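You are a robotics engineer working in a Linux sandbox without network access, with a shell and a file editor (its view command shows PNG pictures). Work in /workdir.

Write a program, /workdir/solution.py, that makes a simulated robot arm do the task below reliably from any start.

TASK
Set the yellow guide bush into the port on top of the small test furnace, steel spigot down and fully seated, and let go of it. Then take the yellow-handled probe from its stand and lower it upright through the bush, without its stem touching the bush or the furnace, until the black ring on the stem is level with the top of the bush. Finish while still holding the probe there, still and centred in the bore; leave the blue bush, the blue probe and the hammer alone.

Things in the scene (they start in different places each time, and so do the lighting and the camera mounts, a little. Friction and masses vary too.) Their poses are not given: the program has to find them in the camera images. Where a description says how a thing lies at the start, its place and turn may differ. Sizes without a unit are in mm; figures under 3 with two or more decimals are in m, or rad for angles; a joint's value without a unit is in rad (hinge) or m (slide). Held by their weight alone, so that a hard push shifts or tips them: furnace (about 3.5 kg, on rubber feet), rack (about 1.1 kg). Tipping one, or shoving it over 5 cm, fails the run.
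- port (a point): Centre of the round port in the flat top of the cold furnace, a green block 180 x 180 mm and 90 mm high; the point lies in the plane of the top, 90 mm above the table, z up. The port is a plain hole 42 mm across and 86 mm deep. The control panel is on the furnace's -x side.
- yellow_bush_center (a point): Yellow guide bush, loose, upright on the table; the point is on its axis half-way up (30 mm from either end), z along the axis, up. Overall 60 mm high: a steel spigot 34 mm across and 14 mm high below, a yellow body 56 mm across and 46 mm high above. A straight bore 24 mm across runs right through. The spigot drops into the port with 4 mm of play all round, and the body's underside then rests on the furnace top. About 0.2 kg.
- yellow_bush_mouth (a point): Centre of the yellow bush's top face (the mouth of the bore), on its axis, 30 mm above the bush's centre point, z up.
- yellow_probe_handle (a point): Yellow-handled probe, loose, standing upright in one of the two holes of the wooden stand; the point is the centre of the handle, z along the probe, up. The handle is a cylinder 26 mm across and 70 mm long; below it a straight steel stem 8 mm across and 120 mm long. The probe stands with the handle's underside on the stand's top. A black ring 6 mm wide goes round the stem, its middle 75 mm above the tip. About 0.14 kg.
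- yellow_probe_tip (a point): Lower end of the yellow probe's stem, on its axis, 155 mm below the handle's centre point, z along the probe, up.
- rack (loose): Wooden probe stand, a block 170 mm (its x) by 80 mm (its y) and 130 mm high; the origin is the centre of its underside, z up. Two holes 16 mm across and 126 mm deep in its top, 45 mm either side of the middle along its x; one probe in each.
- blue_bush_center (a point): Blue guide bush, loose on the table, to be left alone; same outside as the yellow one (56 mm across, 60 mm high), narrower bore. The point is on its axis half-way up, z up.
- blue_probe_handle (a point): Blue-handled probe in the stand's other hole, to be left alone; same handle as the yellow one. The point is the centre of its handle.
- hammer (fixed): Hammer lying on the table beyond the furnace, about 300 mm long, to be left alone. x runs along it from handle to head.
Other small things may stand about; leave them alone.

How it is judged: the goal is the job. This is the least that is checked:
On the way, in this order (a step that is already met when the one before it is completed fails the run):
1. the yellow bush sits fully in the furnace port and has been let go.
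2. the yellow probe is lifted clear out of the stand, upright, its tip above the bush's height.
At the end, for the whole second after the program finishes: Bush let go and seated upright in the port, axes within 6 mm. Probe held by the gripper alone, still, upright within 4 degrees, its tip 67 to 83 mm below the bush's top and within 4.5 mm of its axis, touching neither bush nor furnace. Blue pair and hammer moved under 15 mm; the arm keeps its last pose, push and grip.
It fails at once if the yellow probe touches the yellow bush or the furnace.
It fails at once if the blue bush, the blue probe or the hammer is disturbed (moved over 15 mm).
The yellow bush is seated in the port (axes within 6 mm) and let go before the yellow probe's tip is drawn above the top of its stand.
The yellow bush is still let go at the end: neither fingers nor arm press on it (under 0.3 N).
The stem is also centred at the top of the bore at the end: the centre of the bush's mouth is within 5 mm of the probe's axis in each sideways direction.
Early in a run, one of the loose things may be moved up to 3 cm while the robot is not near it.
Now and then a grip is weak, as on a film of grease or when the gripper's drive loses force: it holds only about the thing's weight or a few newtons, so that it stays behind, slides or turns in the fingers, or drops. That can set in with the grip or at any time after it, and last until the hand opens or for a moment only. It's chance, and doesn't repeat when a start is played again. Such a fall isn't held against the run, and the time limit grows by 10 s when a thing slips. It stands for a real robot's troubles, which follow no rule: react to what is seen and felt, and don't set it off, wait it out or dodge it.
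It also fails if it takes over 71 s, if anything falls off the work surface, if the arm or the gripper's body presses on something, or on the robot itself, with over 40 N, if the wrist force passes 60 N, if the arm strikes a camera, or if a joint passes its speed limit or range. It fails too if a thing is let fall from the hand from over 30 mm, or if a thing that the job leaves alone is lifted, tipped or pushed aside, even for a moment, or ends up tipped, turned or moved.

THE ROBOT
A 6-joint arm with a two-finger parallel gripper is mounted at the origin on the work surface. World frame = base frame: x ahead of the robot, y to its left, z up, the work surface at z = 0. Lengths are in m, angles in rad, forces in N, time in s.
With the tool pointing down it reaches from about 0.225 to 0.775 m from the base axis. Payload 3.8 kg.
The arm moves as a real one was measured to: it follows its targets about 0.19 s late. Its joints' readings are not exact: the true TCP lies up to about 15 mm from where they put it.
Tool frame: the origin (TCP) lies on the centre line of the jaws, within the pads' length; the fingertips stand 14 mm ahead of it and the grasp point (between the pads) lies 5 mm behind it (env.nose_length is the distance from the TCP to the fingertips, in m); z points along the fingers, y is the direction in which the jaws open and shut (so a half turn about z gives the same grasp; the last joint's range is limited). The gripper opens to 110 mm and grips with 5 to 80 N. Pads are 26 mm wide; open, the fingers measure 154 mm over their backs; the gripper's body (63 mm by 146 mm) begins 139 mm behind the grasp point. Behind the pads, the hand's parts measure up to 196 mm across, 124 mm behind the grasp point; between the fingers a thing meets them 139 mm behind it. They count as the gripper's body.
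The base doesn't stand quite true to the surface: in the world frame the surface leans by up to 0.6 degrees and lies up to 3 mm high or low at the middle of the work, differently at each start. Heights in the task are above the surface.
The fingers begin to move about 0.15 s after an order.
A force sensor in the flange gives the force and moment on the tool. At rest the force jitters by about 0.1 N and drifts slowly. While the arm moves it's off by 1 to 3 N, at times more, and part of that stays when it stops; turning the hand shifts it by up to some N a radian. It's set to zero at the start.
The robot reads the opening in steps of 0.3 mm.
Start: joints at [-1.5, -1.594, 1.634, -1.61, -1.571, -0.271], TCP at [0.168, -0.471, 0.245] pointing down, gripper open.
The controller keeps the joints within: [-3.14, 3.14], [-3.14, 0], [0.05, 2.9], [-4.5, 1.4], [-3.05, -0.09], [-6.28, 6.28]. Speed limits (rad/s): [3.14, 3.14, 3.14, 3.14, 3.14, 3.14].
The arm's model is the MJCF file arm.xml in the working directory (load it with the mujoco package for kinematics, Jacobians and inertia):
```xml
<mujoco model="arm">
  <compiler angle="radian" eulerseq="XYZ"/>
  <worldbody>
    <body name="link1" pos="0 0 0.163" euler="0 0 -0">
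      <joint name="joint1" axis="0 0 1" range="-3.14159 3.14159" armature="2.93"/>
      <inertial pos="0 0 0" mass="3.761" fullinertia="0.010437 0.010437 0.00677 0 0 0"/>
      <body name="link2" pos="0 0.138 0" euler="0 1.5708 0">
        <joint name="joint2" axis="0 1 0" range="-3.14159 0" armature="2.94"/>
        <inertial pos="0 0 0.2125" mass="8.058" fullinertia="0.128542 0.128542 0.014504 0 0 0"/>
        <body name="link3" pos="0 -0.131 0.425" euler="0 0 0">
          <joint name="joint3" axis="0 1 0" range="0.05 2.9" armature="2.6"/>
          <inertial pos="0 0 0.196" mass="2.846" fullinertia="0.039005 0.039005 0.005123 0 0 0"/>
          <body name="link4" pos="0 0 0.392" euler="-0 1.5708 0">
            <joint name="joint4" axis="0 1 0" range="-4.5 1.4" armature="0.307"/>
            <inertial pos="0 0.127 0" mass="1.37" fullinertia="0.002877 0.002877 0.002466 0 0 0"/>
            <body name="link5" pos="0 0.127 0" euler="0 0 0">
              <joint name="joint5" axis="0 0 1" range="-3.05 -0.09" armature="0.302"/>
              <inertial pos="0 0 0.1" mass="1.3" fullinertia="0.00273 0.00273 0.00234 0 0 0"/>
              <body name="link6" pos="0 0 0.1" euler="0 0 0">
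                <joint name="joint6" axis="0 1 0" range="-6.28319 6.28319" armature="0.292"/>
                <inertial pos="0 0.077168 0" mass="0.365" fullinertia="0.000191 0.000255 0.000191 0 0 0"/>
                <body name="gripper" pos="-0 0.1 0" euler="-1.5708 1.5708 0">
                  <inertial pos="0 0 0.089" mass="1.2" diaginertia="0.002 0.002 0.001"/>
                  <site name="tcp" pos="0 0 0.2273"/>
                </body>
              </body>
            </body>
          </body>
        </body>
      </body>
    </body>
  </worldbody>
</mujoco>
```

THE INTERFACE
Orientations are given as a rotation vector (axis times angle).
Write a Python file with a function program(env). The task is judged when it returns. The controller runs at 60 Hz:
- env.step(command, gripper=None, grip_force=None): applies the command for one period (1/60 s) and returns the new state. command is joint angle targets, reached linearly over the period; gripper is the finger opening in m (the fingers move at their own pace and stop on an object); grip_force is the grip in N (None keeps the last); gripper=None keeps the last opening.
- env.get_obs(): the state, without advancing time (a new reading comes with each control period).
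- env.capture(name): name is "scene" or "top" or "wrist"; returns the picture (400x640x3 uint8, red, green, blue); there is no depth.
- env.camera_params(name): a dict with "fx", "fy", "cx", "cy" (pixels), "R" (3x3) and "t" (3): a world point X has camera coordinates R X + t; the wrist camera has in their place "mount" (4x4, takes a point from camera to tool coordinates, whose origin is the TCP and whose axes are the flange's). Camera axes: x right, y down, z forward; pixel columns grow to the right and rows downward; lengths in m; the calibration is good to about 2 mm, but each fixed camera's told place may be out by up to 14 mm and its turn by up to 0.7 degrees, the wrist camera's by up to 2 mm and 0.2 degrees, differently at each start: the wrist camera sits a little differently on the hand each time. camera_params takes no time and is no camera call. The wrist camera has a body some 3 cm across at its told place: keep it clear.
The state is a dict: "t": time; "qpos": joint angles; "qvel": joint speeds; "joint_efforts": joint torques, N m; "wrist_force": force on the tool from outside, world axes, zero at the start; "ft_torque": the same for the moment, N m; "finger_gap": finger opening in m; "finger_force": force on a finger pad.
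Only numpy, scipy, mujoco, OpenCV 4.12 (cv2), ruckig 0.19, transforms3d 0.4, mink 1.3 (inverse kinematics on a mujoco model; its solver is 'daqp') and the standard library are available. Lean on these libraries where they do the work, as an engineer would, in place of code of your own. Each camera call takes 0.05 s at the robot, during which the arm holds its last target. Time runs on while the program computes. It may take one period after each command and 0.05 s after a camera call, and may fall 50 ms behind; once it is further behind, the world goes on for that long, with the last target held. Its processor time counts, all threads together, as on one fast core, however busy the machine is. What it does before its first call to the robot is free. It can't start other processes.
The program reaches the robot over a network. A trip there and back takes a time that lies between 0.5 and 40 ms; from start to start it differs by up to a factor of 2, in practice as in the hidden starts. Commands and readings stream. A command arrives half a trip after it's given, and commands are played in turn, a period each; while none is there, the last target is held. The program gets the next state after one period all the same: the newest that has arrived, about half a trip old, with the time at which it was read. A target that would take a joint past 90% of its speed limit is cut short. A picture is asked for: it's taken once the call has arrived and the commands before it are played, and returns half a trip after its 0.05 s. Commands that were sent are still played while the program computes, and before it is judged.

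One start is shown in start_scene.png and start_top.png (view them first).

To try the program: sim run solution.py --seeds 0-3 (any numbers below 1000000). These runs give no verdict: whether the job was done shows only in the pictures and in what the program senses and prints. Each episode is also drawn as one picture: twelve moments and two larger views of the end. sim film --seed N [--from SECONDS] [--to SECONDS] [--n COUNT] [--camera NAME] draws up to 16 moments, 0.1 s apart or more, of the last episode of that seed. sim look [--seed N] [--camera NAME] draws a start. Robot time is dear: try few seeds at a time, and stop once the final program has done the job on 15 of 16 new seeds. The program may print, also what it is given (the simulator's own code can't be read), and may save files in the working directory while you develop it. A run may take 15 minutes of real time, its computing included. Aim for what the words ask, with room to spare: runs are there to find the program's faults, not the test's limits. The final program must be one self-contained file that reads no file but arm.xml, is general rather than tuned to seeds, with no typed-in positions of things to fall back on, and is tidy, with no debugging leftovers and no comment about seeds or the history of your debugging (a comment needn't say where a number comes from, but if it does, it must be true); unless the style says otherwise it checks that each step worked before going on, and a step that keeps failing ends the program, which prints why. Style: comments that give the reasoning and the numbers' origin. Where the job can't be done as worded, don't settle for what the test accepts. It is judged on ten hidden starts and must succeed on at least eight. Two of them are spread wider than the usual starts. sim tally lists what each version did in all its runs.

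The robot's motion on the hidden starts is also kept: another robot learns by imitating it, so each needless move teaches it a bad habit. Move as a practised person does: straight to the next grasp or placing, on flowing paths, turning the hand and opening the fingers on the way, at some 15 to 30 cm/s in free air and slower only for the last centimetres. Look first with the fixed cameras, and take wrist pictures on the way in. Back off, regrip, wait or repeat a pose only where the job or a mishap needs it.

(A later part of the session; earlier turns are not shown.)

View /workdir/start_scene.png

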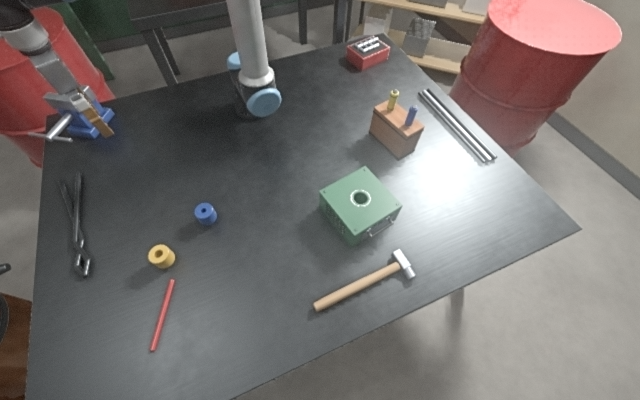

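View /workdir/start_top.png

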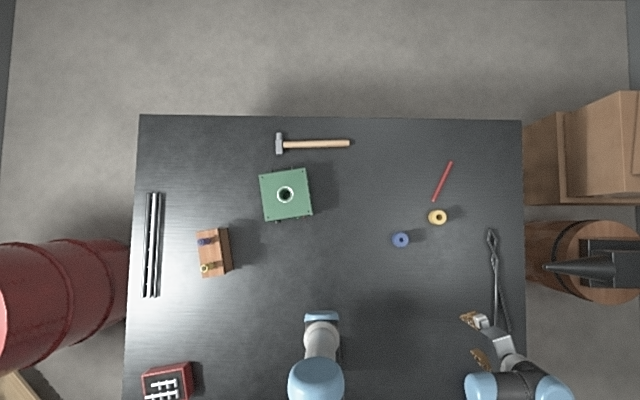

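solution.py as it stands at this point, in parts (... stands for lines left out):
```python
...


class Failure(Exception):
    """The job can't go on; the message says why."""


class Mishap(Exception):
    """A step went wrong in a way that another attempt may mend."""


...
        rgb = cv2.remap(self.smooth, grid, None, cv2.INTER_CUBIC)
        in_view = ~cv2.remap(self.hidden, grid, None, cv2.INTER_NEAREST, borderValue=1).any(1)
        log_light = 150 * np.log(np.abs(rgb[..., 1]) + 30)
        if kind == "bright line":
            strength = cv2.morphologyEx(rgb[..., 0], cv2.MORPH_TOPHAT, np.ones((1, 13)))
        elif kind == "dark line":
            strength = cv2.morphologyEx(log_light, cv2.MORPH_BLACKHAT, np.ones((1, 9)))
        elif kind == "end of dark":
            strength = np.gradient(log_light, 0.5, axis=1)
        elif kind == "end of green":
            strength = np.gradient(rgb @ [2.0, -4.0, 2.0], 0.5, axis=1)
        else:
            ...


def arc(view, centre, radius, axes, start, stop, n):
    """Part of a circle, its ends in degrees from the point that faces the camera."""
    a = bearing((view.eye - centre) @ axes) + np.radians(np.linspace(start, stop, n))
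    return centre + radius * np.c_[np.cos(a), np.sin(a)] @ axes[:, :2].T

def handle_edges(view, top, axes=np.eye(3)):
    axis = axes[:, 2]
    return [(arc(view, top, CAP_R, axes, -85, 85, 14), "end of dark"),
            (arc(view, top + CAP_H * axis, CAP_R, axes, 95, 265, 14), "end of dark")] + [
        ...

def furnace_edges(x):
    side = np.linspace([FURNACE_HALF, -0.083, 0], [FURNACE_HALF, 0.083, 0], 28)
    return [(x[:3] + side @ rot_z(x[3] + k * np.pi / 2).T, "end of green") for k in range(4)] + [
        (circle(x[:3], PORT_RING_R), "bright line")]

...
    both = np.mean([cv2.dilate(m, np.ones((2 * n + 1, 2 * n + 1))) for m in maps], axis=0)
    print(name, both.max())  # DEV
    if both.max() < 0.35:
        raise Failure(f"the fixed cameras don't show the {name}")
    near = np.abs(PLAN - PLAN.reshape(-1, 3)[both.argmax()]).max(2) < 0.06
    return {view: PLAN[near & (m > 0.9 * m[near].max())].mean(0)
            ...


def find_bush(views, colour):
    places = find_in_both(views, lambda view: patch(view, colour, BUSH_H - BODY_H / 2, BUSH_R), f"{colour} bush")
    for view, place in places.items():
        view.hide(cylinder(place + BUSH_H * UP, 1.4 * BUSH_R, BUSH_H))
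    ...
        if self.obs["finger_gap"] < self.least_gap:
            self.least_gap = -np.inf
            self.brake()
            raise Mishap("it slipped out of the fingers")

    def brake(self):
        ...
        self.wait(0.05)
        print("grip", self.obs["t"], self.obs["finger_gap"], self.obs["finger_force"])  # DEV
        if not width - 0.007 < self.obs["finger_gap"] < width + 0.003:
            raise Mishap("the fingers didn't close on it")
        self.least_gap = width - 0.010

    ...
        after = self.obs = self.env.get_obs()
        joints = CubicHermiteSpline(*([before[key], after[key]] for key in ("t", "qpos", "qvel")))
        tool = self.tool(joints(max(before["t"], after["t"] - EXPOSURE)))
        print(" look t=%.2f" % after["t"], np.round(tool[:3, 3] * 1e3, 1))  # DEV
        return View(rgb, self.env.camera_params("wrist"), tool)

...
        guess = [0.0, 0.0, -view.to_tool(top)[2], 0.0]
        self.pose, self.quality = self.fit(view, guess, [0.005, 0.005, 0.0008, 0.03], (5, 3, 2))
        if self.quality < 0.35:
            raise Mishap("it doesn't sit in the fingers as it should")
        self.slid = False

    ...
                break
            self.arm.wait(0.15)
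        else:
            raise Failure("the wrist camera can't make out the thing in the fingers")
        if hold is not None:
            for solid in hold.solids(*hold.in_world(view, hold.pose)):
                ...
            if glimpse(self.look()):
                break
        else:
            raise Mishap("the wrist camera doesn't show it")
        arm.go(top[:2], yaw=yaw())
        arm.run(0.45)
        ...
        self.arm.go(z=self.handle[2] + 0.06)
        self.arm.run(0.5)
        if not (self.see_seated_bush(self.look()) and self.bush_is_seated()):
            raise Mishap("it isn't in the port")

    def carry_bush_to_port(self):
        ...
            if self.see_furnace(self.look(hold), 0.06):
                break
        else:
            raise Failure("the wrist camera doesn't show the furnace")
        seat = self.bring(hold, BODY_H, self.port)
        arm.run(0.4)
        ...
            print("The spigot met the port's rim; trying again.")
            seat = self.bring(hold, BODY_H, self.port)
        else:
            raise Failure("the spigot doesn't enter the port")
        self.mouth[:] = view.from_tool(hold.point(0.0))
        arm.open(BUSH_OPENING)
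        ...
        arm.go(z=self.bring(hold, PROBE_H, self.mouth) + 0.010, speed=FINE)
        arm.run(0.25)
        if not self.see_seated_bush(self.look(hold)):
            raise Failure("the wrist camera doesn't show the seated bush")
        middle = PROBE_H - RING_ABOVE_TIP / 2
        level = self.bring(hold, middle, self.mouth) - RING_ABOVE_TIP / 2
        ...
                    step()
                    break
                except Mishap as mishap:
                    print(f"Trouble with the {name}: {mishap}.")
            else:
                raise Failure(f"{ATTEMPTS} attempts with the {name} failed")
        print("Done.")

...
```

```bash
cd /workdir; cp solution.py dev/v3.py; cat > solution.py <<'E'
"""Seat the yellow bush in the furnace port, then hold the yellow probe centred in its bore.

The fixed cameras (out by up to some 25 mm) only say where to reach. The joints' readings are
out by up to 15 mm, but that error changes little over a few centimetres. So each target is
measured with the wrist camera on the way in, and so is the thing in the fingers: the errors
of arm and camera mount then drop out of the difference between the two.

Lengths are in m, angles in rad, forces in N, times in s.
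"""
import cv2
import mink
import mujoco
import numpy as np
import ruckig
from scipy.interpolate import CubicHermiteSpline
from scipy.ndimage import map_coordinates
from scipy.optimize import least_squares

cv2.setNumThreads(1)  # The processor time of all threads counts against the robot's clock.

# From the task's description.
DT, CAMERA_CALL = 1 / 60, 0.05
FURNACE_HALF, FURNACE_H = 0.090, 0.090
BUSH_R, BORE_R, SPIGOT_R = 0.028, 0.012, 0.017
BODY_H, SPIGOT_H = 0.046, 0.014
BUSH_H = BODY_H + SPIGOT_H
HANDLE_R, HANDLE_H, STEM_R, STEM_H = 0.013, 0.070, 0.004, 0.120
PROBE_H = HANDLE_H + STEM_H
RING_ABOVE_TIP = 0.075
STAND_H, HOLE_PITCH = 0.130, 0.090
NOSE, PAD_HALF, FINGER_THICK = 0.014, 0.013, 0.022

# Markings, measured in wrist pictures.
PORT_RING_R = 0.0288              # the bright ring round the port
BUSH_SEEN_R = 0.0274              # the bush's faceted rim looks a little smaller than nominal
CAP_R, CAP_H = 0.0086, 0.002      # the dark cap on top of the handle
GROOVE_DEPTHS = (0.0118, 0.0616)  # the handle's two black grooves, below its top

# OpenCV hue, saturation and value after white balance; saturation is low in glare.
HSV_RANGE = {
    "yellow": ((16, 45, 60), (38, 255, 255)),
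    "blue": ((100, 45, 55), (140, 255, 255)),
    "green": ((52, 28, 40), (88, 255, 255)),
    "wood": ((2, 35, 60), (15, 255, 255)),
}

# The bite is how far the TCP goes below a thing's top: deep, to leave room for a slide,
# with the fingertips still 10 mm above the furnace and 18 mm above the stand.
BUSH_BITE, PROBE_BITE = 0.022, 0.038
BUSH_OPENING = 0.078   # only 11 mm of play a side, as the bush may have close neighbours
PROBE_OPENING = 0.066  # the fingers' backs stay 22 mm from the blue probe at any yaw
GRIP = 25.0            # over ten times the heavier thing's weight
HOVER = 0.085          # TCP above a thing's top before going down; by the bush, clears the furnace

FAST, NEAR, FINE = 0.28, 0.16, 0.08  # speeds: free air, going down to a thing, last centimetres
TOUCH = 0.008          # with the arm's lag, a touch at this speed peaks at about 10 N
ACCEL, JERK = 0.8, 4.0
TURN_RADIUS = 0.2      # a turn of the hand is paced like an arc of this radius
SETTLE = 0.35          # about twice the arm's lag
ATTEMPTS = 4

UP = np.array([0.0, 0.0, 1.0])

# A grid on the table, over the arm's reach and a margin, to which fixed pictures are mapped.
PLAN_CELL = 0.005
PLAN = np.dstack(np.mgrid[0.15:0.85:PLAN_CELL, -0.7:0.7:PLAN_CELL, 0:1])
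IN_REACH = (np.linalg.norm(PLAN, axis=2) > 0.22) & (np.linalg.norm(PLAN, axis=2) < 0.82)


class Failure(Exception):
    """The job can't go on; the message says why."""


class Mishap(Exception):
    """A step went wrong in a way that another attempt may mend."""


# ---------------------------------------------------------------- geometry

def rot_z(angle):
    return cv2.Rodrigues(np.array([0.0, 0.0, angle]))[0]


def rot_y(angle):
    return cv2.Rodrigues(np.array([0.0, angle, 0.0]))[0]


def hand_rotation(yaw, pitch):
    """Tool axes. The wrist camera is on the side `yaw`; `pitch` leans the hand to that side."""
    return rot_z(yaw) @ rot_y(np.pi + pitch)


def bearing(point):
    return np.arctan2(point[1], point[0])


def nearest_turn(angle, reference):
    """`angle`, give or take whole turns, as near to `reference` as possible."""
    return reference + (angle - reference + np.pi) % (2 * np.pi) - np.pi


def circle(centre, radius, n=48, axes=np.eye(3)):
    a = np.linspace(0, 2 * np.pi, n, endpoint=False)
    return centre + radius * np.c_[np.cos(a), np.sin(a)] @ axes[:, :2].T


def arc(view, centre, radius, axes, start, stop, n=14):
    """Part of a circle, its ends in degrees from the point that faces the camera."""
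    a = bearing((view.eye - centre) @ axes) + np.radians(np.linspace(start, stop, n))
    return centre + radius * np.c_[np.cos(a), np.sin(a)] @ axes[:, :2].T


# A solid is a set of points that stands for its convex hull.

def cylinder(top, radius, height, axes=np.eye(3)):
    rim = circle(top, radius, 24, axes)
    return np.vstack([rim, rim - height * axes[:, 2]])


def furnace_box(port, turn):
    top = circle(port, FURNACE_HALF * np.sqrt(2), 4, rot_z(turn + np.pi / 4))
    return np.vstack([top, top - FURNACE_H * UP])


def bush_solids(mouth, axes=np.eye(3)):
    return cylinder(mouth, BUSH_R, BODY_H, axes), cylinder(mouth, SPIGOT_R, BUSH_H, axes)


def probe_solids(top, axes=np.eye(3)):
    return cylinder(top, HANDLE_R, HANDLE_H, axes), cylinder(top, STEM_R, PROBE_H, axes)


def lying_bush(crest, heading):
    """Mouth and axes of a bush on its side, from the middle of its body's highest line."""
    axes = rot_z(heading) @ rot_y(np.pi / 2)
    return crest - BUSH_R * UP + BODY_H / 2 * axes[:, 2], axes


# An edge model is a list of (points along a curve, how that curve looks). Curves run with
# the plain face they bound on their left.

def furnace_edges(port, turn):
    side = np.linspace([FURNACE_HALF, -0.083, 0], [FURNACE_HALF, 0.083, 0], 28)
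    sides = [(port + side @ rot_z(turn + k * np.pi / 2).T, "end of green") for k in range(4)]
    return sides + [(circle(port, PORT_RING_R), "bright line")]


def bush_edges(mouth, axes=np.eye(3)):
    return [(circle(mouth, BUSH_SEEN_R, 48, axes), "step"), (circle(mouth, BORE_R, 24, axes)[::-1], "step")]


def held_bush_edges(view, mouth, axes):
    """With the body's lower rim, which shows a tilt."""
    lower_rim = arc(view, mouth - BODY_H * axes[:, 2], BUSH_SEEN_R, axes, -65, 65, 16)
    return bush_edges(mouth, axes) + [(lower_rim, "step")]


def lying_bush_edges(view, mouth, axes):
    def rim(depth, radius):
        return arc(view, mouth - depth * axes[:, 2], radius, axes, -86, 86)

    top, bottom = rim(0, BUSH_SEEN_R), rim(BODY_H, BUSH_SEEN_R)
    root, end = rim(BODY_H, SPIGOT_R), rim(BUSH_H, SPIGOT_R)
    curves = [top[::-1], bottom, end,
              np.linspace(top[0], bottom[0], 10), np.linspace(bottom[-1], top[-1], 10),
              np.linspace(root[0], end[0], 5), np.linspace(end[-1], root[-1], 5)]
    return [(curve, "step") for curve in curves]


def handle_edges(view, top, axes=np.eye(3)):
    """Cap and grooves. They fix the probe's axis better than the stem, which mirrors its surroundings."""
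    cap = [arc(view, top, CAP_R, axes, -85, 85), arc(view, top + CAP_H * axes[:, 2], CAP_R, axes, 95, 265)]
    grooves = [arc(view, top - depth * axes[:, 2], HANDLE_R, axes, -60, 60) for depth in GROOVE_DEPTHS]
    return [(curve, "end of dark") for curve in cap] + [(curve, "dark line") for curve in grooves]


# ---------------------------------------------------------------- vision

class View:
    """One picture with its camera's pose; for a wrist picture, `tool` is the TCP's pose."""

    def __init__(self, rgb, params, tool=None):
        self.focal = np.array([params["fx"], params["fy"]])
        self.middle = np.array([params["cx"], params["cy"]])
        self.tool = tool
        if tool is None:
            self.R = np.asarray(params["R"])
            self.eye = -self.R.T @ params["t"]
        else:
            pose = tool @ params["mount"]
            self.R, self.eye = pose[:3, :3].T, pose[:3, 3]
        # Table and floor are grey, so the near-grey pixels give the light's colour cast.
        sample = rgb[::8, ::8].reshape(-1, 3).astype(np.float32)
        cast = sample[sample.min(1) > 0.8 * sample.max(1)].sum(0) + 1
        self.hsv = cv2.cvtColor(cv2.transform(rgb, np.diag(cast.mean() / cast)), cv2.COLOR_RGB2HSV)
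        self.smooth = cv2.GaussianBlur(rgb.astype(np.float32), (0, 0), 0.6)
        self.hidden = np.zeros(rgb.shape[:2], np.uint8)

    def from_tool(self, points):
        return np.asarray(points) @ self.tool[:3, :3].T + self.tool[:3, 3]

    def project(self, points):
        p = (points - self.eye) @ self.R.T
        return p[..., :2] / p[..., 2:] * self.focal + self.middle

    def on_plane(self, pixel, z):
        ray = np.r_[(pixel - self.middle) / self.focal, 1.0] @ self.R
        return self.eye + ray * (z - self.eye[2]) / ray[2]

    def hide(self, solid):
        """Leave the pixels that a solid covers out of later searches."""
        hull = cv2.convexHull(np.round(self.project(solid)).astype(np.int32))
        cv2.fillConvexPoly(self.hidden, hull, 1)
        cv2.polylines(self.hidden, [hull], True, 1, 2)

    def hide_fingers(self, gap):
        # A finger's outline (outward, forward) with a margin, as it appears in wrist pictures.
        wedge = ((-0.001, 0.017), (0.007, 0.017), (-0.001, -0.13), (0.07, -0.13))
        for side in (-1, 1):
            self.hide(self.from_tool(
                [[x, side * (gap / 2 + y), z] for x in (-0.015, 0.015) for y, z in wedge]))

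    def mask(self, colour):
        return np.float32(cv2.inRange(self.hsv, *HSV_RANGE[colour]) > 0)

    def plan(self, colour, z):
        """Where on PLAN the colour shows, if it's at height z."""
        pixels = np.float32(self.project(PLAN + z * UP))
        return cv2.remap(self.mask(colour) * (1 - self.hidden), pixels, None, cv2.INTER_LINEAR)

    def locate(self, colour, solid, anchor, search):
        """Shift a solid sideways by up to `search` until the colour fills its outline and ends there.

        Returns the shifted anchor point and a score, 1 for a perfect match in full view.
        """
        pixels = self.project(solid)
        corner = np.floor(pixels.min(0)) - 6
        w, h = (np.ceil(pixels.max(0)) + 7 - corner).astype(int)
        template = np.zeros((h, w), np.float32)
        cv2.fillConvexPoly(template, cv2.convexHull(np.round(pixels - corner).astype(np.int32)), 1)
        template = 2 * template - cv2.dilate(template, np.ones((11, 11)))
        votes = (2 * self.mask(colour) - 1) * (1 - self.hidden)
        r = int(search * self.focal[0] / (self.R[2] @ (anchor - self.eye)))
        window = cv2.warpAffine(votes, np.c_[np.eye(2), r - corner], (w + 2 * r, h + 2 * r))
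        _, score, _, at = cv2.minMaxLoc(cv2.matchTemplate(window, template, cv2.TM_CCORR))
        return self.on_plane(self.project(anchor) + at - r, anchor[2]), score / np.abs(template).sum()

    def edges(self, curve, kind, reach):
        """Search `reach` pixels to either side of each point of a curve for an edge.

        Returns the edge pixels, the curve's normals, which were found and which were in view.
        """
        pixels = self.project(curve)
        along = np.gradient(pixels, axis=0)
        normal = np.c_[-along[:, 1], along[:, 0]] / np.linalg.norm(along, axis=1)[:, None]
        steps = np.arange(-reach - 1, reach + 1.1, 0.5)
        grid = np.float32(pixels[:, None] + steps[:, None] * normal[:, None])
        rgb = cv2.remap(self.smooth, grid, None, cv2.INTER_CUBIC)
        in_view = ~cv2.remap(self.hidden, grid, None, cv2.INTER_NEAREST, borderValue=1).any(1)
        # Strengths are scaled so that one threshold, 12, lies above the pictures' noise for all
        # kinds. The logarithm keeps dark markings distinct in the hand's shadow.
        log_light = 150 * np.log(np.abs(rgb[..., 1]) + 30)
        if kind == "bright line":
            strength = cv2.morphologyEx(rgb[..., 0], cv2.MORPH_TOPHAT, np.ones((1, 13)))
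        elif kind == "dark line":
            strength = cv2.morphologyEx(log_light, cv2.MORPH_BLACKHAT, np.ones((1, 9)))
        elif kind == "end of dark":
            strength = np.gradient(log_light, 0.5, axis=1)
        elif kind == "end of green":
            strength = np.gradient(rgb @ [2.0, -4.0, 2.0], 0.5, axis=1)
        else:
            strength = np.linalg.norm(np.gradient(rgb, 0.5, axis=1), axis=2)
        # The first strong peak from the plain face outward, refined by a parabola.
        before, here, after = strength[:, :-2], strength[:, 1:-1], strength[:, 2:]
        peaks = (here > before) & (here >= after) & (here > np.maximum(0.55 * here.max(1), 12)[:, None])
        first = np.arange(len(pixels)), peaks.argmax(1)
        before, here, after = before[first], here[first], after[first]
        offset = steps[first[1] + 1] + 0.25 * (after - before) / np.maximum(2 * here - before - after, 1e-6)
        return pixels + offset[:, None] * normal, normal, peaks.any(1) & in_view, in_view

    def fit(self, model, guess, spread, reaches=(5, 3, 2)):
        """Fit an edge model's parameters, of which `guess` is good to about `spread`.

        Returns them and the fit's quality: the share of its visible points within a pixel of an edge.
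        """
        x = guess = np.asarray(guess, float)
        for reach in reaches:
            parts = [self.edges(curve, kind, reach) for curve, kind in model(x)]
            seen, normal, found, in_view = map(np.concatenate, zip(*parts))
            if found.sum() < 20:
                return guess, 0.0

            def misfit(x):
                pixels = self.project(np.vstack([curve for curve, _ in model(x)]))
                return ((pixels - seen) * normal).sum(1)[found]

            def cost(x):
                # Cauchy loss on the edges, some of which are false; plain squares on the guess.
                off = misfit(x) * 5 / reach
                return np.r_[np.sign(off) * np.sqrt(np.log1p(off ** 2)) * reach / 5, (x - guess) / spread]

            x = least_squares(cost, x, x_scale=spread, max_nfev=8, ftol=1e-3).x
        # A thing that is mostly hidden mustn't score well on the little that shows.
        return x, np.sum(np.abs(misfit(x)) < 1.0) / max(in_view.sum(), 0.45 * len(in_view))


def share(plan, inner, outer):
    """For each cell of a plan, its mean over a ring round that cell."""
    n = round(outer / PLAN_CELL)
    distance = PLAN_CELL * np.hypot(*np.mgrid[-n:n + 1, -n:n + 1])
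    ring = np.float32((inner <= distance) & (distance <= outer))
    return cv2.filter2D(plan, -1, ring / ring.sum())


def patch(view, colour, z, radius):
    """How much each cell looks like the middle of a coloured patch of this size (at most 1)."""
    plan = view.plan(colour, z)
    beyond = 1.3 * radius + 0.01  # Corners, and sides seen aslant, stick out of the circle.
    return share(plan, 0, radius) - share(plan, beyond, beyond + 0.02)


def find_in_views(views, likeness, name):
    """Find a thing where the fixed cameras agree best; returns its place in each that sees it."""
    maps = [likeness(view) * IN_REACH for view in views]
    size = 2 * round(0.025 / PLAN_CELL) + 1  # Each camera may be out by 25 mm.
    joint = np.mean([cv2.dilate(m, np.ones((size, size))) for m in maps], axis=0)
    if joint.max() < 0.35:  # One clear sighting will do, as glare may blind the other camera.
        raise Failure(f"the fixed cameras don't show the {name}")
    near = np.abs(PLAN - PLAN.reshape(-1, 3)[joint.argmax()]).max(2) < 0.06
    return {view: PLAN[near & (m > 0.9 * m[near].max())].mean(0)
            for view, m in zip(views, maps) if m[near].max() > 0.3}


def mean_place(places, z):
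    return np.mean(list(places.values()), axis=0) + z * UP


def find_bush(views, colour):
    """The mouth of a bush on the table, whose pixels are then left out of further searches."""
    places = find_in_views(views, lambda view: patch(view, colour, BUSH_H - BODY_H / 2, BUSH_R),
                           f"{colour} bush")
    for view, place in places.items():
        view.hide(cylinder(place + BUSH_H * UP, 1.3 * BUSH_R, BUSH_H))
    return mean_place(places, BUSH_H)


def find_furnace(views):
    """The port, and the furnace's turn give or take quarter turns."""
    places = find_in_views(views, lambda view: patch(view, "green", FURNACE_H, FURNACE_HALF), "furnace")
    view, place = next(iter(places.items()))
    square = (view.plan("green", FURNACE_H) > 0.5) & (np.linalg.norm(PLAN - place, axis=2) < 0.15)
    return mean_place(places, FURNACE_H), np.radians(cv2.minAreaRect(np.float32(PLAN[square][:, :2]))[2])


def find_probes(views):
    """The top of the yellow probe's handle, and the way from it to the blue probe's."""
    middle = STAND_H + HANDLE_H / 2
    # The stand's wood round it tells the handle from brass oddments and the hammer's shaft.
    on_wood = {view: share(view.plan("wood", STAND_H), 0.02, 0.04) for view in views}
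    by_stand = cv2.dilate(np.maximum(*on_wood.values()), np.ones((15, 15))) > 0.55
    places = find_in_views(views, lambda view: patch(view, "yellow", middle, HANDLE_R) * by_stand,
                           "yellow probe")
    # The blue handle is too small and dull for a threshold: take the bluest spot on the wood
    # at the holes' distance.
    around = circle(np.zeros(3), HOLE_PITCH, 72)
    evidence = 0
    for view, place in places.items():
        pixels = np.float32([view.project(place + around + (middle + dz) * UP) for dz in (-0.02, 0, 0.02)])
        rgb = cv2.remap(view.smooth, pixels, None, cv2.INTER_LINEAR).mean(0)
        cells = (place + around - PLAN[0, 0])[:, :2].T / PLAN_CELL
        evidence += 6 * rgb[:, 2] / (rgb.sum(1) + 1) + map_coordinates(on_wood[view], cells, order=1)
    return mean_place(places, STAND_H + HANDLE_H), around[evidence.argmax()]


class Hold:
    """How a gripped thing sits in the hand, as the wrist camera sees it.

    Its pose is (x, y, bite, tilt): its axis passes through (x, y, 0) in the tool frame, its
    top is `bite` from there, and it's tilted about the jaws' axis. The flat pads allow no other tilt.
    """

    def __init__(self, view, top, length, edges, solids):
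        """Measure it right after the grip, while its top is still at a known height."""
        self.length, self.edges, self.solids = length, edges, solids
        self.slid = False
        guess = [0.0, 0.0, top[2] - view.tool[2, 3], 0.0]
        self.pose, self.quality = self.fit(view, guess, [0.005, 0.005, 0.0008, 0.03], (5, 3, 2))
        if self.quality < 0.35:
            raise Mishap("it doesn't sit in the fingers as it should")

    @staticmethod
    def frame(pose):
        x, y, bite, tilt = pose
        axes = rot_y(np.pi + tilt)
        return np.array([x, y, 0.0]) + bite * axes[:, 2], axes

    def point(self, depth, pose=None):
        """The point on its axis `depth` below its top, in the tool frame."""
        top, axes = self.frame(self.pose if pose is None else pose)
        return top - depth * axes[:, 2]

    def in_world(self, view, pose):
        top, axes = self.frame(pose)
        return view.from_tool(top), view.tool[:3, :3] @ axes

    def fit(self, view, guess, spread, reaches):
        return view.fit(lambda pose: self.edges(view, *self.in_world(view, pose)), guess, spread, reaches)

    def follow(self, view):
        """Take up any slide or turn since the last picture; False if it can't be made out."""
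        def support(pose):
            curves = self.edges(view, *self.in_world(view, pose))
            return sum(view.edges(curve, kind, 2)[2].sum() for curve, kind in curves)

        # Weight slides a thing along its axis, not across it, so x is held nearly fixed.
        spread = [0.0002, 0.002, 0.01, 0.05]
        pose, quality = self.fit(view, self.pose, spread, (3, 2))
        if quality < 0.8 * self.quality:
            # It may have moved beyond the fit's reach: try along the pads' length.
            starts = [self.pose + [0, 0, -slide, tilt]
                      for slide in np.arange(-0.012, 0.046, 0.003) for tilt in (-0.08, 0, 0.08)]
            fits = [self.fit(view, start, spread, (4, 2)) for start in sorted(starts, key=support)[-4:]]
            best = max(fits, key=lambda fit: fit[1])
            if best[1] > quality + 0.05:
                pose, quality = best
        if quality < 0.35:
            return False
        # Less than 1.2 mm at its lower end is within the fits' scatter.
        self.slid = np.linalg.norm(self.point(self.length, pose) - self.point(self.length)) > 0.0012
        if self.slid:
            if self.pose[2] - pose[2] > 0.002:
                print(f"The grip slid by {1000 * (self.pose[2] - pose[2]):.0f} mm; allowing for that.")
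            self.pose = pose
        return True

    def pitch(self):
        """The hand's pitch that brings it upright again after a turn in the fingers.

        It was upright when gripped, so a tilt of up to 2 degrees is the hand's own error.
        """
        return -self.pose[3] if abs(self.pose[3]) > 0.04 else 0.0


# ---------------------------------------------------------------- motion

class Arm:
    """Moves the TCP (x, y, z, yaw, pitch) by a sum of straight, jerk-limited strokes.

    A stroke begun before the last has ended rounds the corner between them, and a correction
    is one more small stroke, so the hand doesn't stop for either.
    """

    def __init__(self, env):
        model = mujoco.MjModel.from_xml_path("arm.xml")
        self.command, self.reading = mink.Configuration(model), mink.Configuration(model)
        self.task = mink.FrameTask("tcp", "site", position_cost=1.0, orientation_cost=1.0)
        self.env = env
        self.obs = env.get_obs()
        self.command.update(self.obs["qpos"])
        tool = self.tool(self.obs["qpos"])
        self.start = np.r_[tool[:3, 3], bearing(-tool[:, 0]), 0.0]
        self.goal = self.start.copy()
        self.strokes, self.clock = [], 0.0
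        self.opening = None
        self.least_gap = -np.inf  # Fingers that close past this have lost what they held.

    def tool(self, qpos):
        self.reading.update(qpos)
        return self.reading.get_transform_frame_to_world("tcp", "site").as_matrix()

    def go(self, xy=None, z=None, yaw=None, pitch=None, speed=FAST):
        """Begin a stroke from the present goal to a new one."""
        goal = self.goal.copy()
        for index, value in ((slice(2), xy), (2, z), (3, yaw), (4, pitch)):
            if value is not None:
                goal[index] = value
        change = goal - self.goal
        length = max(np.linalg.norm(change[:3]), TURN_RADIUS * np.linalg.norm(change[3:]), 1e-6)
        request, profile = ruckig.InputParameter(1), ruckig.Trajectory(1)
        request.current_position, request.target_position = [length], [0.0]
        request.max_velocity, request.max_acceleration, request.max_jerk = [speed], [ACCEL], [JERK]
        ruckig.Ruckig(1).calculate(request, profile)
        self.strokes.append((self.clock, profile, change / length))
        self.goal = goal

    def time_left(self):
        return max([start + profile.duration - self.clock for start, profile, _ in self.strokes], default=0.0)

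    def pose(self):
        return self.goal - sum(way * profile.at_time(self.clock - start)[0][0]
                               for start, profile, way in self.strokes)

    def tick(self, pace=1.0):
        """Play one control period."""
        self.clock += pace * DT
        self.strokes = [(start, profile, way) for start, profile, way in self.strokes
                        if self.clock < start + profile.duration]
        pose = self.pose()
        self.task.set_target(mink.SE3.from_rotation_and_translation(
            mink.SO3.from_matrix(hand_rotation(*pose[3:])), pose[:3]))
        velocity = mink.solve_ik(self.command, [self.task], DT, "daqp", damping=1e-5)
        self.command.integrate_inplace(velocity, DT)
        self.obs = self.env.step(self.command.q, gripper=self.opening, grip_force=GRIP)
        if self.obs["finger_gap"] < self.least_gap:
            self.least_gap = -np.inf
            self.brake()
            raise Mishap("it slipped out of the fingers")

    def run(self, left=0.0):
        """Play the strokes until only `left` seconds of them remain.

        The last 0.5 s of a fast stroke cover about 60 mm, the last 0.3 s about 17 mm; a new
        stroke's first 0.2 s cover 5 mm. The overlaps in the job follow from that.
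        """
        while self.time_left() > left:
            self.tick()

    def wait(self, seconds):
        for _ in range(round(seconds / DT)):
            self.tick()

    def settle(self):
        self.run()
        self.wait(SETTLE)

    def brake(self):
        """Slow to a stop along the path and drop the rest of it."""
        for pace in np.linspace(1, 0, 12):
            self.tick(pace)
        self.goal, self.strokes = self.pose(), []

    def open(self, opening):
        self.opening, self.least_gap = opening, -np.inf

    def release(self, opening):
        self.open(opening)
        self.wait(0.15)  # the fingers' delay; the arm's own lag covers their first travel

    def close_on(self, width):
        self.opening = 0.0
        for _ in range(round(0.8 / DT)):
            self.tick()
            if self.obs["finger_force"] > GRIP / 2:
                break
        self.wait(0.05)
        # In a firm grip the gap reads about 2.5 mm less than the thing's width.
        if not width - 0.007 < self.obs["finger_gap"] < width + 0.003:
            raise Mishap("the fingers didn't close on it")
        self.least_gap = width - 0.010

    def lower_to_touch(self, z):
        """Go down until the held thing is borne, which is expected with the TCP at height z."""
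        # The brisk stroke ends short of the touch; the slow one runs on to 8 mm past it.
        brisk = max(0.0, 0.7 * (self.goal[2] - z - 0.004))
        self.go(z=self.goal[2] - brisk, speed=4.5 * TOUCH)
        self.go(z=z - 0.008, speed=TOUCH)
        # The sensor drifts by up to 3 N, so a touch is a rise over the last half second.
        force = [self.obs["wrist_force"][2]]
        while self.strokes and force[-1] < np.median(force[-30:]) + 3.5:
            self.tick()
            force.append(self.obs["wrist_force"][2])
        if self.strokes:
            self.strokes = []
            self.goal[2] = self.tool(self.obs["qpos"])[2, 3]

    def look(self):
        """A wrist picture, with the hand's pose at the start of the call, when it's taken."""
        before = self.env.get_obs()
        rgb = self.env.capture("wrist")
        after = self.obs = self.env.get_obs()
        joints = CubicHermiteSpline(*([before[key], after[key]] for key in ("t", "qpos", "qvel")))
        tool = self.tool(joints(max(before["t"], after["t"] - CAMERA_CALL)))
        return View(rgb, self.env.camera_params("wrist"), tool)


# ---------------------------------------------------------------- where things are

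class Scene:
    """Places of things, from the fixed cameras at first and then from the wrist camera.

    A glimpse goes by colour alone, which survives the blur of a fast move; seeing fits edges.
    Both return whether they succeeded, and update the point in place so that a reach can track it.
    """

    def __init__(self, views):
        self.port, self.furnace_turn = find_furnace(views)
        self.mouth, self.blue_bush = find_bush(views, "yellow"), find_bush(views, "blue")
        self.handle, self.to_blue_probe = find_probes(views)

    @staticmethod
    def glimpse(view, colour, solid, point, search=0.06):
        # The usual search covers a 30 mm move of the thing on top of the fixed cameras' error.
        place, score = view.locate(colour, solid, point, search)
        if score > 0.35:
            point[:] = place
        return score > 0.35

    def glimpse_bush(self, view):
        """Its neighbours too, if they show, since they decide where the fingers have room."""
        self.glimpse(view, "blue", bush_solids(self.blue_bush)[0], self.blue_bush)
        self.glimpse(view, "green", furnace_box(self.port, self.furnace_turn), self.port)
        return self.glimpse(view, "yellow", bush_solids(self.mouth)[0], self.mouth)

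    def glimpse_probe(self, view):
        return self.glimpse(view, "yellow", probe_solids(self.handle)[0], self.handle)

    def see_bush(self, view, search=0.06, height_spread=0.02):
        guess, score = view.locate("yellow", bush_solids(self.mouth)[0], self.mouth, search)
        # Glare can bleach the top and mislead the colour match, so the last place is tried too.
        for start in ([guess] if score > 0.25 else []) + [self.mouth]:
            mouth, quality = view.fit(bush_edges, start, [0.02, 0.02, height_spread])
            if quality > 0.55:
                self.mouth[:] = mouth
                return True
        return False

    def see_seated_bush(self, view):
        """Its height is taken from the furnace, whose size gives a much better range."""
        self.mouth[2] = self.port[2] + BODY_H
        return self.see_bush(view, 0.02, 0.0002)

    def see_probe(self, view):
        guess, score = view.locate("yellow", probe_solids(self.handle)[0], self.handle, 0.06)
        top, quality = view.fit(lambda x: handle_edges(view, x), guess, [0.02, 0.02, 0.0002])
        seen = score > 0.3 and quality > 0.45
        if seen:
            self.handle[:] = top
        return seen

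    def see_furnace(self, view, search=0.06):
        guess, _ = view.locate("green", furnace_box(self.port, self.furnace_turn), self.port, search)
        x, quality = view.fit(lambda x: furnace_edges(x[:3], x[3]), np.r_[guess, self.furnace_turn],
                              [0.02, 0.02, 0.005, 0.2], (9, 4, 3))
        if quality > 0.5:
            self.port[:], self.furnace_turn = x[:3], x[3]
            # The stand is on the same table; the handle is too small to give its own range.
            self.handle[2] = self.port[2] - FURNACE_H + STAND_H + HANDLE_H
        return quality > 0.5

    def bush_is_seated(self):
        # Sideways: 4 mm of play and 2 of error. In height: half-way to standing on the rim.
        off = self.mouth - self.port - BODY_H * UP
        return np.linalg.norm(off[:2]) < 0.006 and abs(off[2]) < SPIGOT_H / 2

    def room_for_fingers(self, top, yaw):
        """Least distance from the fingers, open round the bush, to the blue bush and the furnace."""
        if top[2] > self.port[2]:
            return np.inf
        fingers = np.array([[x, side * (BUSH_OPENING / 2 + y), 0] for x in (-PAD_HALF, 0, PAD_HALF)
                            for y in (0, FINGER_THICK) for side in (-1, 1)])
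        points = top + fingers @ rot_z(yaw).T
        room = np.linalg.norm((points - self.blue_bush)[:, :2], axis=1).min() - BUSH_R
        local = np.abs((points - self.port) @ rot_z(self.furnace_turn))[:, :2]
        # The block, and 30 mm at the middle of each side for a door handle or knobs.
        for extra in (0.0, 0.03, -0.03):
            room = min(room, (local - FURNACE_HALF - [extra, -extra]).max(1).min())
        return room

    def roomy_yaw(self, top, yaws):
        """The one of `yaws` that turns the hand least for up to 35 mm of room."""
        natural = (bearing(top) + bearing(self.port)) / 2
        return max(nearest_turn(yaws, natural),
                   key=lambda yaw: min(self.room_for_fingers(top, yaw), 0.035) - 0.01 * abs(yaw - natural))


def see_lying_bush(view, crest, headings):
    """Best fit of a bush on its side near `crest`, as (x, y, z, heading), and its quality."""
    fits = []
    for heading in headings:
        guess, _ = view.locate("yellow", bush_solids(*lying_bush(crest, heading))[0], crest, 0.04)
        fits.append(view.fit(lambda x: lying_bush_edges(view, *lying_bush(x[:3], x[3])),
                             np.r_[guess, heading], [0.02, 0.02, 0.0005, 0.3]))
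    return max(fits, key=lambda fit: fit[1])


# ---------------------------------------------------------------- the job

class Job:
    def __init__(self, env):
        self.env, self.arm = env, Arm(env)
        self.scene = Scene(self.fixed_views())

    def run(self):
        for name, step, recover in (("bush", self.seat_bush, self.recover_bush),
                                    ("probe", self.insert_probe, self.recover_probe)):
            for attempt in range(ATTEMPTS):
                try:
                    if attempt:
                        recover()
                    step()
                    break
                except Mishap as mishap:
                    print(f"Trouble with the {name}: {mishap}.")
            else:
                raise Failure(f"{ATTEMPTS} attempts with the {name} failed")

    def fixed_views(self):
        return [View(self.env.capture(name), self.env.camera_params(name)) for name in ("top", "scene")]

    def look(self, hold=None):
        """A wrist picture with the fingers and what they hold masked out; checks the hold too."""
        for _ in range(ATTEMPTS):
            view = self.arm.look()
            if hold is None or hold.follow(view):
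                break
            self.arm.wait(0.15)  # Blur will pass, and a drop will show in the fingers' gap.
        else:
            self.arm.brake()
            raise Failure("the wrist camera can't make out the thing in the fingers")
        if hold is not None:
            for solid in hold.solids(*hold.in_world(view, hold.pose)):
                view.hide(solid)
        view.hide_fingers(self.arm.obs["finger_gap"])
        return view

    def sight(self, see, left, hold=None):
        """Look when `left` seconds of the move remain, and again while blur or a finger spoils it."""
        self.arm.run(left)
        for _ in range(ATTEMPTS):
            if see(self.look(hold)):
                return True
            self.arm.wait(0.2)
        return False

    def reach_for(self, top, glimpse, see, yaw, opening, bite):
        """Bring the open fingers round a thing in one movement, aiming twice on the way.

        `glimpse` and `see` update `top`; `yaw` gives the hand's yaw for the present estimate.
        """
        arm = self.arm
        arm.open(opening)
        arm.go(top[:2], top[2] + HOVER, yaw())
        if not self.sight(glimpse, 0.5):
            raise Mishap("the wrist camera doesn't show it")
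        arm.go(top[:2], yaw=yaw())
        arm.run(0.45)
        # This stroke ends with the fingertips above it, and runs on only if the aim is good.
        arm.go(z=top[2] + NOSE + 0.012, speed=NEAR)
        for _ in range(ATTEMPTS):
            if not self.sight(see, 0.3):
                raise Mishap("the wrist camera can't make it out")
            correction = np.linalg.norm(top[:2] - arm.goal[:2])
            if correction < 0.016:  # So much is made good before the fingertips reach its top.
                break
            arm.go(top[:2], yaw=yaw())
            arm.run()
        else:
            raise Mishap("it keeps moving")
        arm.go(top[:2])
        arm.run(0.4)
        arm.go(z=top[2] - bite, speed=FINE)
        arm.run()

    def bring(self, hold, depth, target, yaw=None):
        """Head for where the held thing's point `depth` below its top is over `target`.

        Returns the TCP's height at which that point is level with the target.
        """
        yaw = self.arm.goal[3] if yaw is None else yaw
        tcp = target - hand_rotation(yaw, hold.pitch()) @ hold.point(depth)
        self.arm.go(tcp[:2], yaw=yaw, pitch=hold.pitch())
        return tcp[2]

    def seat_bush(self):
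        arm, scene = self.arm, self.scene
        if not scene.bush_is_seated():
            self.carry_bush_to_port()
        # Rise towards the probes' height, checking on the way that the bush stayed in the port.
        arm.go(z=scene.handle[2] + 0.06)
        if not (self.sight(scene.see_seated_bush, 0.5) and scene.bush_is_seated()):
            raise Mishap("it isn't in the port")
        off = np.linalg.norm((scene.mouth - scene.port)[:2])
        print(f"The bush is seated, {1000 * off:.1f} mm from the port's axis.")

    def bush_yaw(self):
        """The hand's present yaw if it's over the bush with room enough, else a roomy one."""
        scene, goal = self.scene, self.arm.goal
        over = np.linalg.norm(goal[:2] - scene.mouth[:2]) < 0.06
        if over and scene.room_for_fingers(scene.mouth, goal[3]) > 0.015:
            return goal[3]
        return scene.roomy_yaw(scene.mouth, np.radians(np.arange(0, 360, 5)))

    def carry_bush_to_port(self):
        arm, scene = self.arm, self.scene
        self.reach_for(scene.mouth, scene.glimpse_bush, scene.see_bush, self.bush_yaw, BUSH_OPENING, BUSH_BITE)
        arm.close_on(2 * BUSH_R)
        hold = Hold(arm.look(), scene.mouth, BUSH_H, held_bush_edges, bush_solids)
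        # The spigot travels 45 mm above the furnace: more than it can slide without dropping.
        arm.go(z=scene.port[2] + BUSH_H - BUSH_BITE + 0.045)
        arm.run(0.5)
        self.bring(hold, BODY_H, scene.port, bearing(scene.port))
        # The port is measured from the side first, as the bush hides most of it from above.
        if not self.sight(scene.see_furnace, 0.42, hold):
            raise Failure("the wrist camera doesn't show the furnace")
        seat = self.bring(hold, BODY_H, scene.port)
        arm.run(0.4)
        for _ in range(ATTEMPTS):
            # The last aim, with the spigot heading for 6 mm above the port.
            arm.go(z=seat + SPIGOT_H + 0.006, speed=FINE)
            arm.run(0.22)
            scene.see_furnace(self.look(hold), search=0.0)
            seat = self.bring(hold, BODY_H, scene.port)
            arm.run(0.28)
            arm.lower_to_touch(seat)
            scene.mouth[:] = self.look(hold).from_tool(hold.point(0.0))
            if scene.bush_is_seated():
                arm.release(BUSH_OPENING)
                return
            print("The bush stopped short of its seat; aiming again.")
            seat = self.bring(hold, BODY_H, scene.port)
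        raise Failure("the spigot doesn't enter the port")

    def insert_probe(self):
        arm, scene = self.arm, self.scene
        yaw = (bearing(scene.handle) + bearing(scene.port)) / 2  # suits both ends of the carry
        self.reach_for(scene.handle, scene.glimpse_probe, scene.see_probe, lambda: yaw, PROBE_OPENING, PROBE_BITE)
        arm.close_on(2 * HANDLE_R)
        hold = Hold(arm.look(), scene.handle, PROBE_H, handle_edges, probe_solids)
        # The tip travels 45 mm above the stand, or above the blue probe if that is in the way.
        way = np.linspace(scene.handle, scene.mouth) - scene.handle - scene.to_blue_probe
        blocked = np.linalg.norm(way[:, :2], axis=1).min() < 0.05
        carry_height = arm.goal[2] + STEM_H + 0.045 + blocked * HANDLE_H
        arm.go(z=carry_height)
        arm.run(0.5)
        self.bring(hold, PROBE_H, scene.mouth)
        arm.run(0.4)
        self.look(hold)  # A slide on the way must be known before the tip goes down.
        arm.go(z=self.bring(hold, PROBE_H, scene.mouth) + 0.010, speed=FINE)
        if not self.sight(scene.see_seated_bush, 0.22, hold):
            raise Failure("the wrist camera doesn't show the seated bush")

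        # Centring the middle of the inserted length shares any tilt between tip and mouth.
        middle, half = PROBE_H - RING_ABOVE_TIP / 2, RING_ABOVE_TIP / 2 * UP
        level = self.bring(hold, middle, scene.mouth - half)
        arm.run(0.28)
        arm.go(z=level, speed=FINE)
        arm.run(0.65)
        scene.see_seated_bush(self.look(hold))
        for _ in range(ATTEMPTS):
            arm.go(z=self.bring(hold, middle, scene.mouth - half), speed=FINE)
            arm.settle()
            view = self.look(hold)
            scene.see_seated_bush(view)
            error = view.from_tool(hold.point(middle)) - (scene.mouth - half)
            if not hold.slid and np.linalg.norm(error) < 0.002:
                print(f"The probe is held in the bore, {1000 * np.linalg.norm(error[:2]):.1f} mm from its axis"
                      f" and {1000 * (RING_ABOVE_TIP - error[2]):.1f} mm deep.")
                return
        self.put_probe_back(hold, carry_height)
        raise Mishap("it kept sliding in the fingers")

    # ------------------------------------------------------------ after a mishap

    def put_probe_back(self, hold, carry_height):
        """Return the probe to its hole, the one place where it can be gripped afresh."""
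        arm, handle = self.arm, self.scene.handle
        arm.go(z=carry_height + 0.02)  # It hangs lower now.
        arm.run(0.4)
        self.bring(hold, PROBE_H, handle)
        arm.run()
        self.look(hold)
        home = self.bring(hold, PROBE_H, handle) - PROBE_H
        arm.go(z=home + STEM_H + 0.01, speed=NEAR)
        arm.run(0.2)
        arm.lower_to_touch(home)
        if self.look(hold).from_tool(hold.point(0.0))[2] > handle[2] + 0.02:
            raise Failure("the probe keeps sliding and doesn't go back into its stand")
        arm.release(PROBE_OPENING)

    def look_from_above(self, opening, xy=None):
        """A still picture with the open fingers above the probes, the tallest things about."""
        arm = self.arm
        arm.release(opening)
        arm.go(z=max(arm.goal[2], self.scene.handle[2] + 0.05), pitch=0.0)
        arm.run(0.4)
        arm.go(xy)
        arm.settle()
        return self.look()

    def recover_probe(self):
        """Find a probe that stayed in its stand, or slid down into the stand or the bush."""
        scene = self.scene
        places = [scene.handle.copy(), scene.mouth + HANDLE_H * UP]
        for place in sorted(places, key=lambda p: np.linalg.norm(p[:2] - self.arm.goal[:2])):
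            scene.handle[:] = place
            if scene.see_probe(self.look_from_above(PROBE_OPENING, place[:2])):
                return
        raise Failure("the probe no longer stands upright, and a fallen one can't be taken up")

    def recover_bush(self):
        """Find a lost bush, on the table or on the furnace, and leave it standing upright."""
        arm, scene = self.arm, self.scene
        view = self.look_from_above(BUSH_OPENING)
        scene.see_furnace(view)
        table, furnace = scene.port[2] - FURNACE_H, scene.port[2]
        place = np.r_[arm.goal[:2], table + BUSH_H]
        if not scene.glimpse(view, "yellow", bush_solids(place)[0], place, search=0.2):
            # Hidden by a finger or rolled away: the start pose is clear of the fixed cameras.
            arm.go(arm.start[:2], yaw=arm.start[3])
            arm.run()
            place[:2] = find_bush(self.fixed_views(), "yellow")[:2]
        if np.linalg.norm(place[:2] - arm.goal[:2]) > 0.02:
            view = self.look_from_above(BUSH_OPENING, place[:2])
            scene.glimpse(view, "yellow", bush_solids(place)[0], place)

        pixel = view.project(place)
        for z in (table + BUSH_H, furnace + BODY_H, furnace + BUSH_H):
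            scene.mouth[:] = view.on_plane(pixel, z)
            # Upside down, its yellow face would be lower by the spigot's height.
            if scene.see_bush(view) and scene.mouth[2] > z - 0.7 * SPIGOT_H:
                return
        headings = np.radians(np.arange(0, 360, 20))
        pose, quality = max((see_lying_bush(view, view.on_plane(pixel, z + 2 * BUSH_R), headings)
                             for z in (table, furnace)), key=lambda fit: fit[1])
        if quality < 0.55:
            raise Mishap("it's neither upright nor at rest on its side")
        self.stand_bush_up(pose)

    def stand_bush_up(self, pose):
        """Right a lying bush on a corner of the furnace's top, where a leaning hand has room."""
        arm, scene = self.arm, self.scene

        def see(view):
            fit, quality = see_lying_bush(view, pose[:3], pose[3:])
            if quality > 0.5:
                pose[:] = fit
            return quality > 0.5

        def grasp_yaw():  # across its body or across its ends
            return scene.roomy_yaw(pose[:3], pose[3] + np.arange(4) * np.pi / 2)

        if scene.room_for_fingers(pose[:3], grasp_yaw()) < -0.02:
            raise Failure("the fallen bush lies where the fingers have no room")
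        bite = BUSH_R - 0.004  # A leaning fingertip's corner then stays 13 mm above the surface.
        self.reach_for(pose[:3], see, see, grasp_yaw, BUSH_OPENING, bite)
        arm.close_on(BUSH_H if abs(np.sin(arm.goal[3] - pose[3])) > 0.7 else 2 * BUSH_R)

        # Leaning 60 degrees off the arm's direction, away from the stand, keeps the wrist within
        # reach both ways and the wrist camera clear of the forearm. The spigot is laid that way.
        yaw = bearing(scene.port) + np.sign(bearing(scene.port) - bearing(scene.handle)) * np.pi / 3
        laying_yaw = nearest_turn(arm.goal[3] + yaw + np.pi - pose[3], bearing(scene.port))
        corners = circle(np.zeros(3), 0.06, 4, rot_z(scene.furnace_turn + np.pi / 4))
        corner = max(corners, key=lambda c: np.linalg.norm(scene.port + c - scene.handle)
                     - np.linalg.norm(scene.port + c))
        arm.go(z=scene.port[2] + HOVER)
        arm.run(0.4)
        arm.go((scene.port + corner)[:2], yaw=laying_yaw)
        if not self.sight(scene.see_furnace, 0.0):
            raise Failure("the wrist camera doesn't show the furnace")
        spot = scene.port + corner
        lying = spot[2] + 2 * BUSH_R - bite
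        arm.go(spot[:2], lying + 0.02, speed=FINE)
        arm.run(0.2)
        arm.lower_to_touch(lying)
        arm.release(BUSH_OPENING)
        if abs(laying_yaw - yaw) > np.pi / 4:
            arm.go(z=spot[2] + HOVER)
            arm.run(0.2)
            arm.go(yaw=yaw)
            arm.run(0.2)

        # The quarter turn is split between a lean to one side and a lean to the other.
        arm.go(z=lying, yaw=yaw, pitch=np.radians(-35), speed=NEAR)
        arm.run()
        arm.close_on(2 * BUSH_R)
        standing = spot[2] + BUSH_H - BODY_H / 2
        arm.go(z=standing + 0.025)
        arm.run(0.3)
        arm.go(pitch=np.radians(55), speed=NEAR)
        arm.run()
        arm.lower_to_touch(standing)
        arm.release(BUSH_OPENING)
        scene.mouth[:] = spot + BUSH_H * UP
        arm.go(z=scene.mouth[2] + HOVER, pitch=0.0, speed=NEAR)
        arm.run()


def program(env):
    try:
        Job(env).run()
    except Failure as failure:
        print(f"Stopped: {failure}.")
E
cat >> dev/rec.py <<'E'
_fit=View.fit
def _fit2(self,*a,**k):
    x,q=_fit(self,*a,**k); print('   fit',np.round(x*1e3,1),'%.2f'%q); return x,q
View.fit=_fit2
_look=Arm.look
def _look2(self):
    v=_look(self); print(' look t=%.2f'%self.obs['t'],np.round(v.tool[:3,3]*1e3,1)); return v
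Arm.look=_look2
_l=Arm.lower_to_touch
def _l2(self,z):
    _l(self,z); print('touch',self.obs['t'],round((self.goal[2]-z)*1e3,1))
Arm.lower_to_touch=_l2
E
cat > dev/t10.py <<'E'
from off import *
rows=[]
for s,I in((26,(6,14,13)),(27,(5,13,12))):
    P=load(s)['pics']; row=[]
    for i in I:
        v=wview(P[i]); v.hide_fingers(P[i]['b']['finger_gap']); p=np.r_[v.tool[:2,3],.066]; ok=Scene.glimpse(v,'yellow',bush_solids(p)[0],p,.2); p[2]=.062
        F=sorted([see_lying_bush(v,p,[h]) for h in np.radians(np.arange(0,360,20))],key=lambda f:-f[1]); print(s,i,ok,F[0],[(round(np.degrees(f[0][3])),round(float(f[1]),2)) for f in F[:8]])
        row.append(crop(v,v.project(p),130,4,[c for c,_ in lying_bush_edges(v,*lying_bush(F[0][0][:3],F[0][0][3]))]))
    rows.append(row)
sheet(rows)
E
python dev/t10.py
```

View /workdir/dev/z.png

```text
26 6 True (array([ 0.509, -0.198,  0.062,  5.435]), np.float64(0.8194444444444444)) [(311, 0.82), (131, 0.64), (131, 0.57), (303, 0.35), (239, 0.31), (25, 0.26), (332, 0.25), (83, 0.24)]
26 14 True (array([ 0.506, -0.201,  0.062,  5.484]), np.float64(0.5138888888888888)) [(314, 0.51), (309, 0.5), (133, 0.43), (129, 0.42), (345, 0.33), (173, 0.29), (54, 0.28), (215, 0.28)]
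26 13 True (array([ 0.507, -0.201,  0.062,  5.408]), np.float64(0.5277777777777778)) [(310, 0.53), (313, 0.53), (130, 0.35), (132, 0.35), (37, 0.3), (19, 0.26), (56, 0.26), (218, 0.26)]
27 5 True (array([ 0.468, -0.171,  0.062,  2.2  ]), np.float64(0.9322033898305084)) [(126, 0.93), (126, 0.9), (306, 0.62), (306, 0.62), (23, 0.33), (182, 0.27), (203, 0.25), (82, 0.23)]
27 13 True (array([ 0.466, -0.172,  0.062,  2.221]), np.float64(0.8055555555555556)) [(127, 0.81), (127, 0.74), (305, 0.51), (308, 0.5), (20, 0.28), (41, 0.28), (49, 0.25), (224, 0.25)]
27 12 True (array([ 0.466, -0.171,  0.062,  2.206]), np.float64(0.6805555555555556)) [(126, 0.68), (129, 0.53), (305, 0.44), (308, 0.43), (43, 0.26), (219, 0.25), (19, 0.24), (100, 0.24)]
```

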